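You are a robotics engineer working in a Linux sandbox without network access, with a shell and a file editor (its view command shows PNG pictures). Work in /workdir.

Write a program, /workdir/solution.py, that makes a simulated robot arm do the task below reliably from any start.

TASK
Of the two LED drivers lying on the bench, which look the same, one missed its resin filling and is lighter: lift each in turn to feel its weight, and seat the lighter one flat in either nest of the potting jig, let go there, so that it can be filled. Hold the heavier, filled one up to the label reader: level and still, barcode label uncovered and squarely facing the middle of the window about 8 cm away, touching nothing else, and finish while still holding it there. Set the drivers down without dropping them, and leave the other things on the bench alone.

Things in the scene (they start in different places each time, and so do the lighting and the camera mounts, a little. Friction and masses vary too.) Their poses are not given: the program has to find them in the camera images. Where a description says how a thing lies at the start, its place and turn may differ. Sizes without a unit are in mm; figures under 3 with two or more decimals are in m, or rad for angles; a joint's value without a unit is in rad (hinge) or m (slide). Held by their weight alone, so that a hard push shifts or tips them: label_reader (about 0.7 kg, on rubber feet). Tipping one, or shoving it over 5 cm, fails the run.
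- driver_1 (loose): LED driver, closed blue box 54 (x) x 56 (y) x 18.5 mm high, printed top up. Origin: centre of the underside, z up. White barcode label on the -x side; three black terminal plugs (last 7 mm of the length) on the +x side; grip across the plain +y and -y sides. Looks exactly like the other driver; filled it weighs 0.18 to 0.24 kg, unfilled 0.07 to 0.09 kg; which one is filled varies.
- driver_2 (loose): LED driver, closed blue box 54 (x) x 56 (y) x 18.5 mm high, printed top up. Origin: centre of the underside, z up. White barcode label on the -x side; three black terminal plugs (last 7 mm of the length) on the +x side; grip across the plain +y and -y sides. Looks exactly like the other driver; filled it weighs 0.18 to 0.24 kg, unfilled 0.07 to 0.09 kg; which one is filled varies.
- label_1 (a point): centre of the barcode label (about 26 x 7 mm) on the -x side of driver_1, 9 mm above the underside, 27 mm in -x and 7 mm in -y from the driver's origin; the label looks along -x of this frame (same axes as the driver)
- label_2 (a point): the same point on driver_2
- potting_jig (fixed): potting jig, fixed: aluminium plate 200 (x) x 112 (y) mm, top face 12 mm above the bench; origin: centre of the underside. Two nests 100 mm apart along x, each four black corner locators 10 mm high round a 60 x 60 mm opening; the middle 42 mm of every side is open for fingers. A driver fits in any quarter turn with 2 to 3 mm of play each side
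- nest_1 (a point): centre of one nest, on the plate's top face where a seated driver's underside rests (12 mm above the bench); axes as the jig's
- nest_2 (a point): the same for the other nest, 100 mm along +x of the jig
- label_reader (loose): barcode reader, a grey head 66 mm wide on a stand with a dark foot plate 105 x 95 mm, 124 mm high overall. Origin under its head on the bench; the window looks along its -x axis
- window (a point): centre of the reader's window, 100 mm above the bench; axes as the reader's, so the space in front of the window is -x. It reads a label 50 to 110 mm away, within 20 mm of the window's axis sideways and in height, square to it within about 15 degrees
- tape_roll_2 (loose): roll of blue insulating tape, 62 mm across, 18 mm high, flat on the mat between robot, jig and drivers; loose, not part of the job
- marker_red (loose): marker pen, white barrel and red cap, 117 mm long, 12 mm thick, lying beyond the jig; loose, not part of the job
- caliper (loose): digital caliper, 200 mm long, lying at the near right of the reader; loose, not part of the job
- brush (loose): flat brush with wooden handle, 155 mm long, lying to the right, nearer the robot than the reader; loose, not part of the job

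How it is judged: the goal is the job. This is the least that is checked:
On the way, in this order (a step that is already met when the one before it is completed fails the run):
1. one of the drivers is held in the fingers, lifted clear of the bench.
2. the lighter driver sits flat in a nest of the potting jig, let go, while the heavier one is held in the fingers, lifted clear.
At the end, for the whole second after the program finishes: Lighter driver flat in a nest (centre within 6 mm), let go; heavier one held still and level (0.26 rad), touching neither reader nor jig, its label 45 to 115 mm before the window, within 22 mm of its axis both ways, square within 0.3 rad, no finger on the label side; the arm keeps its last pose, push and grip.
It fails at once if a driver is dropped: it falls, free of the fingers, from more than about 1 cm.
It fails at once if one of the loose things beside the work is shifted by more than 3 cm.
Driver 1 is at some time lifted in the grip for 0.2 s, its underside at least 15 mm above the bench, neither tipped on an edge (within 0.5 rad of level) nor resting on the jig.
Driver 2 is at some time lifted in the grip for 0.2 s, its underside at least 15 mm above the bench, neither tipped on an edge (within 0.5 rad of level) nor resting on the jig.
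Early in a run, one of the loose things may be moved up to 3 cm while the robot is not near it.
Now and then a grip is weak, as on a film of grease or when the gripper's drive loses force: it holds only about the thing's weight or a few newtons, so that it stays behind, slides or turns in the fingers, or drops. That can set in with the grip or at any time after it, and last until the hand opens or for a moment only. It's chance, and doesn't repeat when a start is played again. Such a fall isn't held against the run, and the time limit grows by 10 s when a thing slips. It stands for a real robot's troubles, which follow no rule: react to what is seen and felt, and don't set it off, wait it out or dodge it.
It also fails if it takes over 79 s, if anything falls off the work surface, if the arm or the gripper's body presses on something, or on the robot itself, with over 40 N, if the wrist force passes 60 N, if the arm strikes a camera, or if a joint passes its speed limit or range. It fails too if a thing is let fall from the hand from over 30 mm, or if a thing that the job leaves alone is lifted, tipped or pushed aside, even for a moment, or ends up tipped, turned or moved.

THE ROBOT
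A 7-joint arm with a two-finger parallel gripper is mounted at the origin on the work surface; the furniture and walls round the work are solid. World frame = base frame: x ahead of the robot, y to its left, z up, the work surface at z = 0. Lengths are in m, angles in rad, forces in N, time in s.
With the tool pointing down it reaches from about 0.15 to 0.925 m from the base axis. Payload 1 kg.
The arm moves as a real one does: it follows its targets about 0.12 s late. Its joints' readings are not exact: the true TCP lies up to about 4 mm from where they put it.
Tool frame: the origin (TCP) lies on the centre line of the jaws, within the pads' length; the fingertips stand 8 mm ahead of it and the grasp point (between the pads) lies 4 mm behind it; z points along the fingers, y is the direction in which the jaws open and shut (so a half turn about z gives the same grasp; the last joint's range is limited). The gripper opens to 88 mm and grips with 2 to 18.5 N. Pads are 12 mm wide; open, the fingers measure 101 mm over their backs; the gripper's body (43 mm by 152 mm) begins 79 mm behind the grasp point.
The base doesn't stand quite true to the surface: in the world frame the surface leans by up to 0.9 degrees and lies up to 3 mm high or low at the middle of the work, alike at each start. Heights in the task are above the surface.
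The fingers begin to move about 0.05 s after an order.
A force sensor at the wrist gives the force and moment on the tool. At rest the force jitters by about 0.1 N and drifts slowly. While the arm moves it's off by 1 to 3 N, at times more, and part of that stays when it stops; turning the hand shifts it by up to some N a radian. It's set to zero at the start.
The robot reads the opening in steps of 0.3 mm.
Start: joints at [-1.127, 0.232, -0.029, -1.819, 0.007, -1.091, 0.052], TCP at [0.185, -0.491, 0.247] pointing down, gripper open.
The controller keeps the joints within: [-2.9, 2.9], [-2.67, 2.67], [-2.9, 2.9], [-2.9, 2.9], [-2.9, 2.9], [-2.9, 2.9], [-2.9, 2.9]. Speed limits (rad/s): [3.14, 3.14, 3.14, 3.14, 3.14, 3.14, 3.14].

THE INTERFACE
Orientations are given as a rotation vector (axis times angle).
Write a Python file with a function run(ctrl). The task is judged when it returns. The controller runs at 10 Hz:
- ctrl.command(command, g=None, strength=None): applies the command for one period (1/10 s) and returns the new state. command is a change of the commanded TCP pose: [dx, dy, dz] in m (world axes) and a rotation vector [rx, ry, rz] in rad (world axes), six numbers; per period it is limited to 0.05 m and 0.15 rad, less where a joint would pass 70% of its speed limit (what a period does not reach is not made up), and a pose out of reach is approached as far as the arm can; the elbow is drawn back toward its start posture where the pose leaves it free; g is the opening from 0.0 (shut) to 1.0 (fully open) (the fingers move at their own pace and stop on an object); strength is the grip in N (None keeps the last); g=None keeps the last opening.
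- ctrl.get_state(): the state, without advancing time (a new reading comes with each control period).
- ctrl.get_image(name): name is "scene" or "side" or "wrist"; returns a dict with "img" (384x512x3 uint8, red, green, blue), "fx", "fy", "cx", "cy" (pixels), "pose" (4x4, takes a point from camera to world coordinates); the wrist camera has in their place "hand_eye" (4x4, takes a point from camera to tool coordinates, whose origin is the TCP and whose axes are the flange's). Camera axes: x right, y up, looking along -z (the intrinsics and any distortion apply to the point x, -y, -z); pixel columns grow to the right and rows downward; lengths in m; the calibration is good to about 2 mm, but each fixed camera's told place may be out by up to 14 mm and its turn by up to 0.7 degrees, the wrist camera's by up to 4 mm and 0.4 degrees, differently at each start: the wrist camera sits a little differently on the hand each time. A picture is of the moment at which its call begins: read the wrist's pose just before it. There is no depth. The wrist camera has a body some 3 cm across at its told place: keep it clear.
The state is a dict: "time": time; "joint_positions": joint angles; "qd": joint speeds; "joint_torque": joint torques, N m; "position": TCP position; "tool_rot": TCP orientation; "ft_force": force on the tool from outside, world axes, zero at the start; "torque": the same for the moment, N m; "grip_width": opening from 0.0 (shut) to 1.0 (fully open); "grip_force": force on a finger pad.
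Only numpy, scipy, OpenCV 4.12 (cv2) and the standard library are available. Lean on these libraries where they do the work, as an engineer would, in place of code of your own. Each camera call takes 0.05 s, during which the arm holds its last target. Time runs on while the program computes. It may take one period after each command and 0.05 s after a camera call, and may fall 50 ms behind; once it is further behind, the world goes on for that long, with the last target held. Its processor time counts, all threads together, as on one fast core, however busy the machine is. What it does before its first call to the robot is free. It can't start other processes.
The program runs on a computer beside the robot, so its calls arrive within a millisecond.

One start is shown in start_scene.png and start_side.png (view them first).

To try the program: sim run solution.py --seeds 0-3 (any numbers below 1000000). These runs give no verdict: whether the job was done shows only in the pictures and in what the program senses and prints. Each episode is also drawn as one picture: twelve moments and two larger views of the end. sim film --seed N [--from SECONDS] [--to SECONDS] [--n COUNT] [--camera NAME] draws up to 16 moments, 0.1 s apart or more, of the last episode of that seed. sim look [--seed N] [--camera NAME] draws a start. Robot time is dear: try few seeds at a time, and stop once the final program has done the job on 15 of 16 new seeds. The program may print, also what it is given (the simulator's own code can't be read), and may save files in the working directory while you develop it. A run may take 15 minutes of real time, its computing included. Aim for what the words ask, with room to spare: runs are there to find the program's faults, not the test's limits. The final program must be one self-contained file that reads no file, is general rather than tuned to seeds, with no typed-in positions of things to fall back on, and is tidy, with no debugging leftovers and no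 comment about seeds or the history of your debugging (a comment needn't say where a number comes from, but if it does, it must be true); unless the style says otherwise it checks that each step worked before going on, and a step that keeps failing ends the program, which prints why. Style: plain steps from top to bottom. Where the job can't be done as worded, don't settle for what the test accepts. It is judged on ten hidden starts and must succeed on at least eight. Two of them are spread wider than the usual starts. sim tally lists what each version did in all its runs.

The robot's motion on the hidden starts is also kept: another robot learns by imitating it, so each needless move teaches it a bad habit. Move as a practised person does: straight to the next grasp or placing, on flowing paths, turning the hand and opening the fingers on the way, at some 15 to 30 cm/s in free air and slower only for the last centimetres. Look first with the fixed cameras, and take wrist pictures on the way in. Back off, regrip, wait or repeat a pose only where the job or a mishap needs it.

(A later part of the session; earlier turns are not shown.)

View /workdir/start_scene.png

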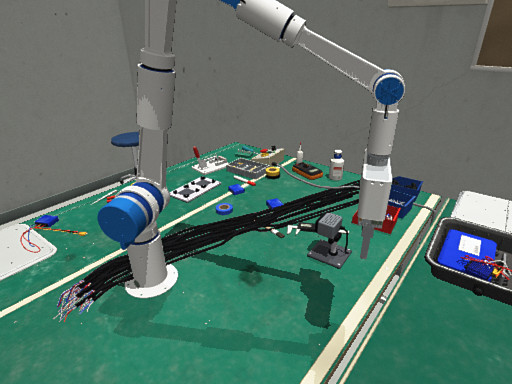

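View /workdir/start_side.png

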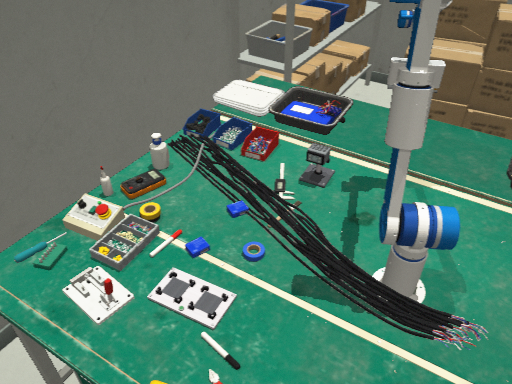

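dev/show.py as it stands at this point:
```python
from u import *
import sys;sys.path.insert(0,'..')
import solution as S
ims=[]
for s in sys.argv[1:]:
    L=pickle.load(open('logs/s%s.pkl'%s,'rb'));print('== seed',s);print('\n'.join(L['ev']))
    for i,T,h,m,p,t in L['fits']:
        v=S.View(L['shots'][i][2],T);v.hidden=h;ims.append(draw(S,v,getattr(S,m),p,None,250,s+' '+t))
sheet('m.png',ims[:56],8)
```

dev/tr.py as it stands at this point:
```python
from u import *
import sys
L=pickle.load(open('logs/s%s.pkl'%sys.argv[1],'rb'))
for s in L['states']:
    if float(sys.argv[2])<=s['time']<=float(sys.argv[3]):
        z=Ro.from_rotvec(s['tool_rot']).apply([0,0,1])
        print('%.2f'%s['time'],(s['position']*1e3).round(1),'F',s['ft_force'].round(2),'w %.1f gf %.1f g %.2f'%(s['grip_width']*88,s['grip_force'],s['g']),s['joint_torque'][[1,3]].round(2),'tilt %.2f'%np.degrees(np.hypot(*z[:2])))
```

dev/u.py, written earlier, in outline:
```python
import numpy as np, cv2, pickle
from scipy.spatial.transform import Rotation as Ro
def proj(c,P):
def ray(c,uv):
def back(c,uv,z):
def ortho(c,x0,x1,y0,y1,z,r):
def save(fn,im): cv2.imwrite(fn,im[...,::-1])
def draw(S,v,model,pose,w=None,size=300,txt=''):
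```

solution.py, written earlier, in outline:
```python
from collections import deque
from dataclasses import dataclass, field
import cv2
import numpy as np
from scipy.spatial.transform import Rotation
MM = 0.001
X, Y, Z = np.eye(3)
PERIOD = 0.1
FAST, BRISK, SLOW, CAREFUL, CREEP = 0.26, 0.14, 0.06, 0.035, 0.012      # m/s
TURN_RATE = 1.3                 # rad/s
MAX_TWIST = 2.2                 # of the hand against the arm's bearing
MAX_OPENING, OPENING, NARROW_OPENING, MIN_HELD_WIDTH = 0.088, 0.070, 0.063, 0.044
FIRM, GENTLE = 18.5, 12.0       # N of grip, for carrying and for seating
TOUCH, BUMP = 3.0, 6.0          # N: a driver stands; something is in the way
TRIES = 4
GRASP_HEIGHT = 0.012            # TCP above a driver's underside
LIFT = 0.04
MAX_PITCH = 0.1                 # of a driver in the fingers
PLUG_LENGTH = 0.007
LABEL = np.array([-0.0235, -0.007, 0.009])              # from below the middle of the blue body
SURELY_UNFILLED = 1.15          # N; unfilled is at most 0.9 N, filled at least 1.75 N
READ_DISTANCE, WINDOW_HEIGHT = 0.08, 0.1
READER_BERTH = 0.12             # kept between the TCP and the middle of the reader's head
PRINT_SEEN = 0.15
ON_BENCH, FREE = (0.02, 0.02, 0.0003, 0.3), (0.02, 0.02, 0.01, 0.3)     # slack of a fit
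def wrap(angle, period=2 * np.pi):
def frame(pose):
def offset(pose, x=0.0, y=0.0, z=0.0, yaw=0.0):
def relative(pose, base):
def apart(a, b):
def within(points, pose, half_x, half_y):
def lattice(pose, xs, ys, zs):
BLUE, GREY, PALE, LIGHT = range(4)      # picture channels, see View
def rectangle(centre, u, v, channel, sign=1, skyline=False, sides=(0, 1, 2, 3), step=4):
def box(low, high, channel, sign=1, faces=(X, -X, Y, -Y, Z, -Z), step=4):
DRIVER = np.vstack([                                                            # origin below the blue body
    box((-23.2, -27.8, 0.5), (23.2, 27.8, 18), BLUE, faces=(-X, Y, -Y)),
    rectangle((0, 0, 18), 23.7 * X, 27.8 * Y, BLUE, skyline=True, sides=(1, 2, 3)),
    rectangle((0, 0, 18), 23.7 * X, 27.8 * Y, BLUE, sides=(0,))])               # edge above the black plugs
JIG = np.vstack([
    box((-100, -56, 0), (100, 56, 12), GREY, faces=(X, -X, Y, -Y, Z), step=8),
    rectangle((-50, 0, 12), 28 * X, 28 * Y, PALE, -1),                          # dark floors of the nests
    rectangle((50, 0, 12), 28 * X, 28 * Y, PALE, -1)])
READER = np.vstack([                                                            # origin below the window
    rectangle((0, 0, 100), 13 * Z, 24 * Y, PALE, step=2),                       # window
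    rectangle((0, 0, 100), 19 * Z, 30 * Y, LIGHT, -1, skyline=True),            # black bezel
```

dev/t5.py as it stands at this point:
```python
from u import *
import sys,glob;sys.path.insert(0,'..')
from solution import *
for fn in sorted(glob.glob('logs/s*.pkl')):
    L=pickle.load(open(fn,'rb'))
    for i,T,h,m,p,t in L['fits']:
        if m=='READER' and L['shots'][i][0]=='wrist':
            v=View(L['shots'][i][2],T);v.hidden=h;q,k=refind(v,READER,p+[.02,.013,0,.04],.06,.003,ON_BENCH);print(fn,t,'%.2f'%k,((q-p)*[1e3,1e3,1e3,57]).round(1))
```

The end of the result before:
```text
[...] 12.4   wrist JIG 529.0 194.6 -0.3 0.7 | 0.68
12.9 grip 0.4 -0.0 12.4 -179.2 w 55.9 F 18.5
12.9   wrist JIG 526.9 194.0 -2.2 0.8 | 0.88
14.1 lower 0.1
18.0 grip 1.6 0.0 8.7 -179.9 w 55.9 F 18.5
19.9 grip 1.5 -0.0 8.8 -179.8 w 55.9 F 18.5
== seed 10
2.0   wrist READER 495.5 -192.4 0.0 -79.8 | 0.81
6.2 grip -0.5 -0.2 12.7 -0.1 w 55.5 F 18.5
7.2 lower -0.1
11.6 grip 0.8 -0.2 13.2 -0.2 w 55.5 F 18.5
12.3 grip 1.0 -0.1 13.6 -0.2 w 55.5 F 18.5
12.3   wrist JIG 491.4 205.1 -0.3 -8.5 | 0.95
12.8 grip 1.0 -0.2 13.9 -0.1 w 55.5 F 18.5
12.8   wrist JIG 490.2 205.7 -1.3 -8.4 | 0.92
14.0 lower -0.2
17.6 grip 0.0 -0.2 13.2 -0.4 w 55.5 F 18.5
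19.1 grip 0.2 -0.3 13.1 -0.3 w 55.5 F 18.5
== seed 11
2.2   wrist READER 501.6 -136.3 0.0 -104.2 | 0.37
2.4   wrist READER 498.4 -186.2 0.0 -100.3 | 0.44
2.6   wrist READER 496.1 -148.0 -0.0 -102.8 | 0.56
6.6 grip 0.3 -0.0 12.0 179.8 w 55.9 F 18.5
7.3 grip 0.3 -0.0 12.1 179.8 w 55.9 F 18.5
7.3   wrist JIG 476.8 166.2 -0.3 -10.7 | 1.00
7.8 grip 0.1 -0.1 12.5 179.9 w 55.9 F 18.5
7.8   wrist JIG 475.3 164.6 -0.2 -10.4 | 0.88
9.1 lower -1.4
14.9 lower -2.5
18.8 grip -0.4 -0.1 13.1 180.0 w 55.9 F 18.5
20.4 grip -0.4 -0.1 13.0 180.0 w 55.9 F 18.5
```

```bash
cd /workdir/dev; python3 show.py 9 | tail -12; python3 show.py 11; python3 tr.py 11 12.2 13.6; cat > sel.py <<'E'
from u import *
import sys;sys.path.insert(0,'..')
import solution as S
ims=[]
for a in sys.argv[1:]:
    s,t0,t1=a.split(':');L=pickle.load(open('logs/s%s.pkl'%s,'rb'))
    for i,T,h,m,p,t in L['fits']:
        if L['shots'][i][0]=='wrist' and float(t0)<=float(t.split()[0])<=float(t1):
            v=S.View(L['shots'][i][2],T);v.hidden=h;ims.append(draw(S,v,getattr(S,m),p,None,330,s+' '+t))
sheet('m.png',ims,6)
E
python3 sel.py 5:0:2.9 6:0:2.9 8:0:2.9 11:0:2.9 9:15:18.1 11:10:14.5 62:10.9:12.4
```

View /workdir/dev/m.png

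```text
14.6   wrist DRIVER 581.4 194.4 10.6 180.7 | 0.91 0.83
14.6 END seat 581.4 194.4 10.6 180.7 W 0.99
14.6   side READER 593.9 -116.2 -0.0 -93.3 | 0.91
15.7   wrist DRIVER 582.4 -72.9 -6.0 165.0 | 0.79 0.97
15.9   wrist DRIVER 582.3 -70.9 -8.2 164.8 | 0.70 0.86
18.0   wrist DRIVER 584.3 -73.8 48.1 164.9 0.1 | 0.88 0.92
18.0 grip 1.6 0.0 8.7 -179.9 w 55.9 F 18.5
18.0 END pick_up 582.4 -72.9 -6.0 165.0 W 2.30
18.0   side READER 594.9 -117.5 -0.0 -86.8 | 0.30
19.9   wrist DRIVER 614.4 -57.9 91.4 86.6 -0.5 | 0.88 0.82
19.9 grip 1.5 -0.0 8.8 -179.8 w 55.9 F 18.5
19.9 END present 582.4 -72.9 -6.0 165.0 W 2.30
== seed 11
0.0 cam -2.4 0.7 1.8 survey 494.8 159.3 -0.0 -8.7 ; 515.1 -152.6 -0.0 -99.5 ; 545.0 -16.6 -0.0 -90.0 ; 707.5 15.9 -0.0 80.0
2.2   wrist READER 501.6 -136.3 0.0 -104.2 | 0.37
2.4   side READER 515.0 -152.5 -0.0 -99.4 | 0.97
2.4   wrist READER 498.4 -186.2 0.0 -100.3 | 0.44
2.6   side READER 515.0 -152.6 -0.0 -99.4 | 0.97
2.6   wrist READER 496.1 -148.0 -0.0 -102.8 | 0.56
2.8   side READER 515.1 -152.6 -0.0 -99.5 | 0.97
3.4   wrist DRIVER 525.5 -8.9 -3.0 93.4 | 0.84 1.13
3.7   wrist DRIVER 525.3 -10.6 -1.6 93.6 | 0.84 1.13
3.9   wrist DRIVER 525.2 -11.2 -1.4 93.7 | 0.84 1.06
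6.6   wrist DRIVER 525.7 -11.4 39.7 93.8 -1.0 | 0.84 1.08
6.6 grip 0.3 -0.0 12.0 179.8 w 55.9 F 18.5
6.6 END pick_up 525.2 -11.2 -1.4 93.7 W 0.80
6.6   side READER 506.3 -127.4 -0.0 -100.0 | 0.93
7.3   wrist DRIVER 529.8 79.2 46.5 86.7 -1.3 | 0.84 1.02
7.3 grip 0.3 -0.0 12.1 179.8 w 55.9 F 18.5
7.3   wrist JIG 476.8 166.2 -0.3 -10.7 | 1.00
7.8   wrist DRIVER 527.7 153.7 34.3 79.7 -2.3 | 0.86 0.99
7.8 grip 0.1 -0.1 12.5 179.9 w 55.9 F 18.5
7.8   wrist JIG 475.3 164.6 -0.2 -10.4 | 0.88
9.1 lower -1.4
9.6   wrist DRIVER 524.7 150.9 12.6 79.8 | 0.82 0.98
9.6 END seat 524.7 150.9 12.6 79.8 W 0.80
9.6   side READER 506.6 -127.3 -0.0 -99.1 | 0.97
10.5   wrist DRIVER 689.2 13.7 6.5 81.0 | 0.80 1.15
10.7   wrist DRIVER 690.3 15.3 0.0 81.5 | 0.52 1.08
13.7   wrist DRIVER 689.6 16.2 51.3 79.8 -0.1 | 0.86 0.99
14.9 lower -2.5
15.4 END put_back 689.2 13.7 6.5 81.0 W 0.00
15.4 END recover 689.2 13.7 6.5 81.0 W 0.00
15.5   wrist DRIVER 689.7 12.3 -0.2 81.3 | 0.89 0.99
15.9   wrist DRIVER 689.3 12.8 -2.5 81.4 | 0.91 0.95
16.1   wrist DRIVER 689.3 12.5 -2.9 81.3 | 0.91 0.96
18.8   wrist DRIVER 689.4 12.7 36.3 81.4 -0.7 | 0.86 1.02
18.8 grip -0.4 -0.1 13.1 180.0 w 55.9 F 18.5
18.8 END pick_up 689.3 12.5 -2.9 81.3 W 2.03
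18.8   side READER 506.9 -127.8 -0.0 -98.9 | 0.97
20.4   wrist DRIVER 505.0 -20.9 91.5 76.7 -0.6 | 0.86 1.13
20.4 grip -0.4 -0.1 13.0 180.0 w 55.9 F 18.5
20.4 END present 689.3 12.5 -2.9 81.3 W 2.03
12.28 [689.4  13.2  19. ] F [-1.2   0.07  1.58] w 55.2 gf 18.7 g 0.00 [-17.55   4.04] tilt 0.07
12.38 [689.4  13.2  19. ] F [-0.87  0.17  1.78] w 55.2 gf 18.7 g 0.00 [-17.63   3.95] tilt 0.07
12.47 [689.5  13.2  19. ] F [-0.37  0.16  1.58] w 55.2 gf 18.7 g 0.00 [-22.01   4.14] tilt 0.07
12.57 [688.1  13.3  20.1] F [-0.35 -0.15 -2.21] w 55.2 gf 18.6 g 0.00 [-26.35   5.16] tilt 0.26
12.68 [687.   13.2  25.9] F [-0.72 -0.06 -2.56] w 55.2 gf 18.6 g 0.00 [-25.7    6.96] tilt 0.38
12.78 [687.2  13.1  36.6] F [-0.44  0.07 -2.8 ] w 55.2 gf 18.6 g 0.00 [-25.17   6.94] tilt 0.33
12.88 [688.7  13.1  50.4] F [-0.07  0.43 -1.6 ] w 55.2 gf 18.6 g 0.00 [-22.23   6.36] tilt 0.14
12.97 [689.5  13.1  62. ] F [ 0.    0.03 -1.55] w 55.2 gf 18.6 g 0.00 [-21.13   6.27] tilt 0.09
13.07 [689.6  13.2  69.4] F [-0.57 -0.19 -1.53] w 55.2 gf 18.6 g 0.00 [-21.2    6.42] tilt 0.09
13.18 [689.5  13.2  73. ] F [-0.19  0.08 -1.51] w 55.2 gf 18.6 g 0.00 [-21.25   6.47] tilt 0.07
13.28 [689.3  13.3  73.7] F [-0.29 -0.01 -1.73] w 55.2 gf 18.6 g 0.00 [-22.33   6.7 ] tilt 0.06
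13.38 [689.2  13.3  73.6] F [-0.2   0.   -2.01] w 55.2 gf 18.6 g 0.00 [-22.26   6.7 ] tilt 0.07
13.47 [689.2  13.3  73.6] F [-0.36  0.07 -2.04] w 55.2 gf 18.6 g 0.00 [-22.47   6.74] tilt 0.07
13.57 [689.2  13.3  73.6] F [-0.24  0.01 -2.08] w 55.2 gf 18.6 g 0.00 [-22.72   6.78] tilt 0.07
```

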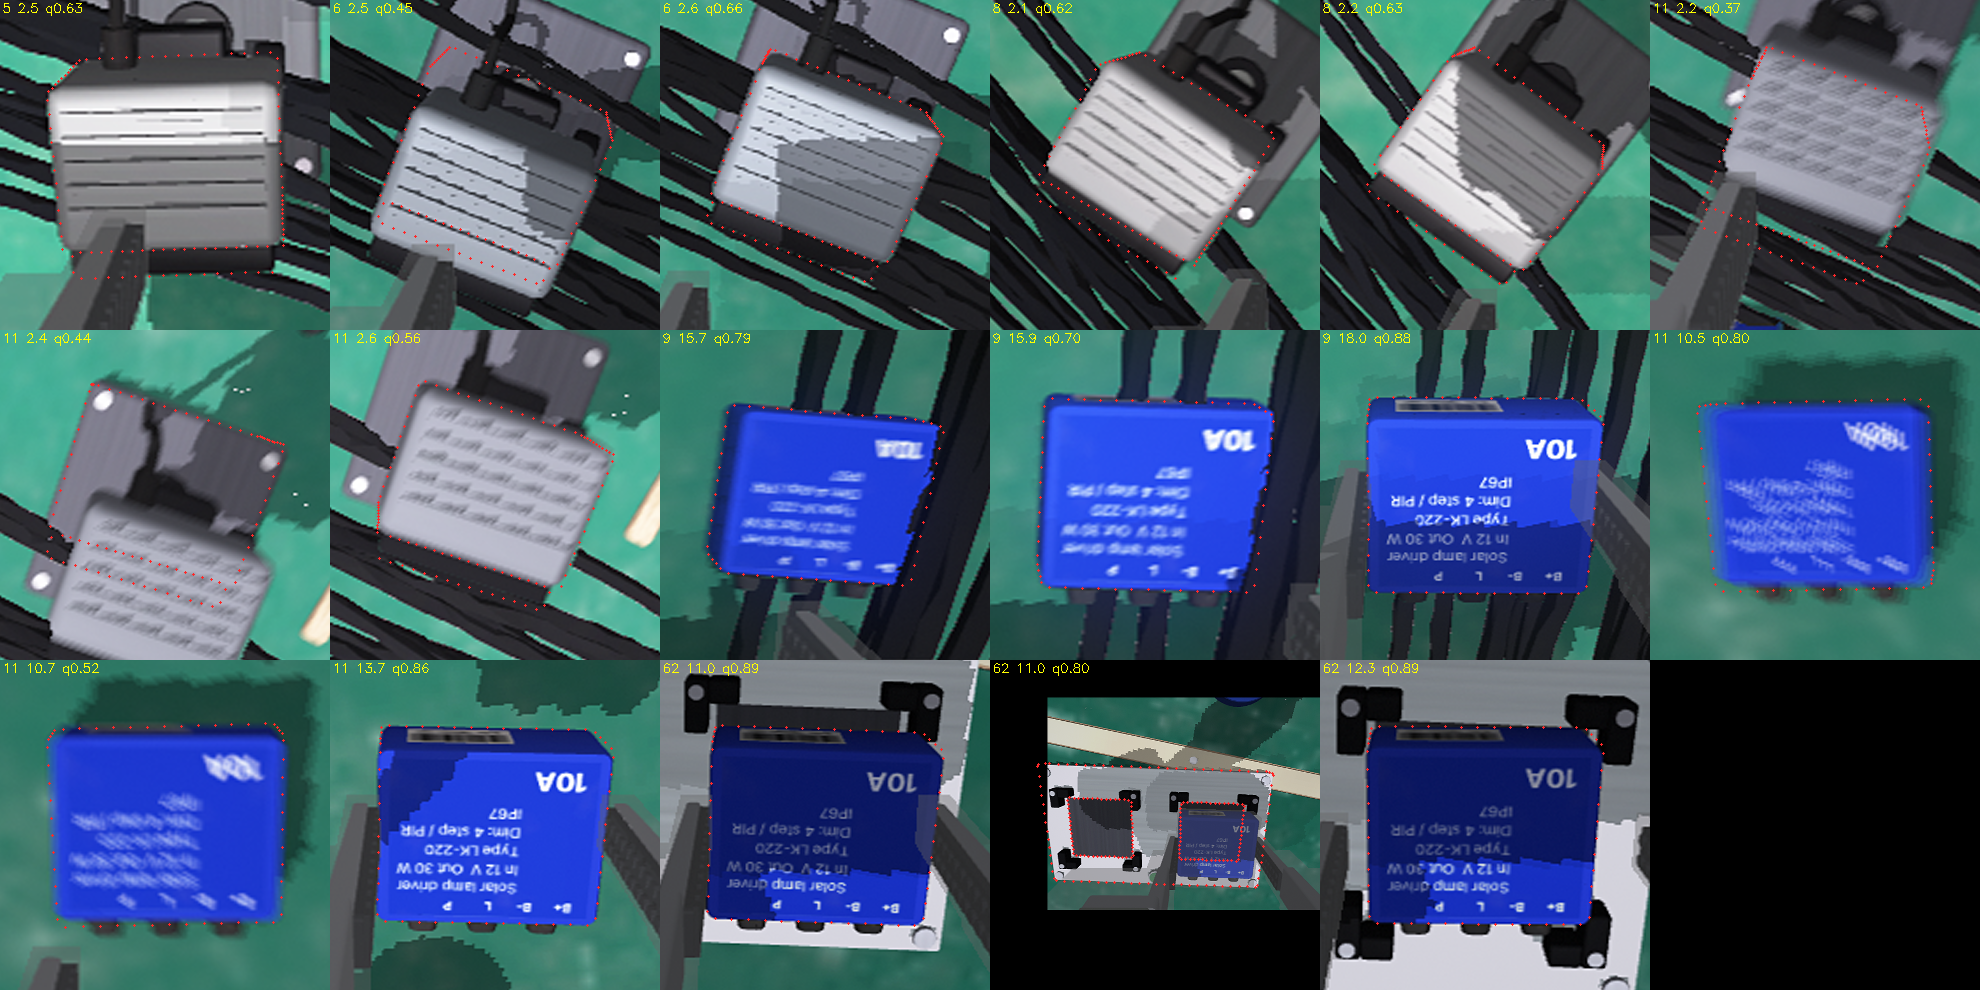

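```bash
cd /workdir/dev; cat > t5.py <<'E'
from u import *
import sys,glob;sys.path.insert(0,'..')
from solution import *
TOP=np.vstack([
    rectangle((4.5, 0, 119), 4.5 * X, 30 * Y, LIGHT, -1, skyline=True, sides=(1, 2, 3),step=5),
    rectangle((34, 0, 121), 25 * X, 29 * Y, LIGHT, sides=(2,), step=1.2),
    rectangle((33, 0, 122), 24 * X, 31.5 * Y, PALE, sides=(0, 1, 3),step=2)])
rng=np.random.default_rng(0)
for fn in sorted(glob.glob('logs/s*.pkl')):
    L=pickle.load(open(fn,'rb'))
    for i,T,h,m,p,t in L['fits']:
        if m=='READER' and L['shots'][i][0]=='wrist':
            v=View(L['shots'][i][2],T);v.hidden=h
            R=[refind(v,TOP,p+rng.uniform(-1,1,4)*[.015,.015,0,.05],.06,.003,ON_BENCH) for _ in range(4)];q,k=R[0]
            c=v.patch(q,(12,18),(-24,24),123)[LIGHT]-v.patch(q,(2,6),(-24,24),119)[LIGHT]
            print(fn,t,'%.2f'%min(r[1] for r in R),'c %.2f'%c,(q*[1e3,1e3,1e3,57.3]).round(1),((q-p)*[1e3,1e3,1e3,57]).round(1),'spread',(np.ptp([r[0] for r in R],axis=0)*[1e3,1e3,0,57]).max().round(1))
E
python3 t5.py
```

```text
logs/s0.pkl 1.9 q0.71 0.66 c 1.19 [ 504.7 -281.3    0.1  -83.5] [ 0.5 -0.   0.1 -0.2] spread 0.0
logs/s1.pkl 2.4 q0.84 0.93 c 1.11 [574.  -90.    0.4 -93.6] [ 0.  -0.1  0.3  0.1] spread 0.0
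logs/s1.pkl 2.6 q0.85 0.94 c 1.07 [596.6 -99.4  -0.1 -93.5] [ 0.2  0.  -0.  -0.1] spread 0.0
logs/s10.pkl 2.0 q0.81 0.84 c 1.30 [ 495.7 -192.4    0.1  -79.9] [ 0.2 -0.   0.1 -0.1] spread 0.0
logs/s11.pkl 2.2 q0.37 0.60 c 1.31 [ 498.1 -147.7    0.2 -103.7] [ -3.5 -11.3   0.1   0.5] spread 0.0
logs/s11.pkl 2.4 q0.44 0.61 c 1.34 [ 496.9 -148.     0.2 -103.3] [-1.5 38.1  0.2 -2.9] spread 0.0
logs/s11.pkl 2.6 q0.56 0.71 c 1.30 [ 496.8 -148.2    0.2 -103. ] [ 0.7 -0.2  0.2 -0.2] spread 0.0
logs/s2.pkl 2.3 q0.66 0.73 c 0.90 [ 567.4 -118.5    0.3 -104.7] [ 0.3 -0.1  0.3 -0.4] spread 0.0
logs/s2.pkl 2.5 q0.75 0.91 c 0.97 [ 567.3 -118.1    0.3 -105.2] [-0.1 -0.   0.2 -0.1] spread 0.0
logs/s20.pkl 2.1 q0.71 0.61 c 1.12 [ 483.5 -180.     0.1  -75.4] [ 0.9 -0.1  0.2 -0.4] spread 0.0
logs/s20.pkl 2.3 q0.79 0.74 c 1.12 [ 482.3 -203.1    0.1  -75.5] [-0.3 -0.2  0.2  0.2] spread 0.0
logs/s24.pkl 1.9 q0.99 0.83 c 1.39 [ 513.7 -241.9    0.1 -100. ] [ 0.1  0.   0.1 -0.1] spread 0.2
logs/s24.pkl 2.1 q0.96 0.99 c 1.39 [ 513.7 -241.2   -0.1 -100. ] [-0.1  0.1 -0.   0. ] spread 0.0
logs/s26.pkl 2.4 q0.38 0.36 c 1.05 [ 553.9 -112.5    0.  -107.1] [-1.8  0.5  0.   2.3] spread 4.2
logs/s26.pkl 2.5 q0.53 0.65 c 0.67 [ 549.8 -113.1    0.2 -101.5] [-0.   0.   0.1 -0.1] spread 0.0
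logs/s3.pkl 2.0 q0.36 0.61 c 1.11 [ 459.8 -120.5    0.2 -101.7] [  8.7  -5.    0.2 -10.9] spread 0.0
logs/s3.pkl 2.2 q0.69 0.76 c 1.13 [ 459.5 -120.     0.2 -102. ] [ 0.7 -0.3  0.2 -0.8] spread 0.0
logs/s33.pkl 2.2 q0.59 0.60 c 1.35 [ 608.4 -133.8    0.1  -89.6] [-1.2  0.5  0.1  0.9] spread 0.1
logs/s33.pkl 2.4 q0.66 0.65 c 1.38 [ 607.8 -134.1   -0.   -89.6] [-0.   0.2  0.   0.2] spread 0.0
logs/s4.pkl 2.4 q0.90 0.93 c 1.22 [560.7 -77.1   0.2 -90.5] [-0.   0.   0.1  0.1] spread 0.0
logs/s5.pkl 2.5 q0.63 0.95 c 1.14 [ 571.4 -102.7    0.2  -89.7] [ 0.9 -0.7  0.2 -1.1] spread 0.0
logs/s52.pkl 2.6 q0.73 0.77 c 1.30 [624.  -98.5   0.1 -94.9] [-0.  -0.4  0.2  0.1] spread 0.0
logs/s6.pkl 2.5 q0.45 0.77 c 1.36 [ 532.4 -103.1    0.3 -104.8] [ 2.8 13.   0.2 -0.2] spread 0.0
logs/s6.pkl 2.6 q0.66 0.80 c 1.24 [ 532.2 -102.5    0.1 -104.8] [-0.7 -0.1  0.2  0.3] spread 0.0
logs/s62.pkl 2.8 q0.79 0.88 c 1.57 [586.7 -81.2   0.1 -89. ] [ 0.3 -0.1  0.2 -0. ] spread 0.0
logs/s62.pkl 3.0 q0.76 0.80 c 1.46 [586.3 -80.4   0.1 -88.8] [-0.4  0.   0.1  0.3] spread 0.0
logs/s7.pkl 2.4 q0.84 0.90 c 1.06 [ 576.3 -154.6   -0.1  -80.9] [ 0.1  0.1 -0.1  0.1] spread 0.0
logs/s8.pkl 2.1 q0.62 0.82 c 1.37 [ 550.5 -197.6    0.2  -95. ] [ 2.  -1.8  0.2 -4. ] spread 0.0
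logs/s8.pkl 2.2 q0.63 0.81 c 1.30 [ 550.2 -197.2    0.2  -95. ] [-0.2 -0.2  0.2  0. ] spread 0.0
logs/s9.pkl 2.4 q0.73 0.87 c 1.03 [ 614.9 -162.2   -0.   -94. ] [-0.7 -0.1  0.  -0.4] spread 0.1
logs/s9.pkl 2.5 q0.71 0.87 c 1.02 [ 615.  -161.7   -0.1  -93.9] [ 0.4 -0.2 -0.  -0.5] spread 0.0
```

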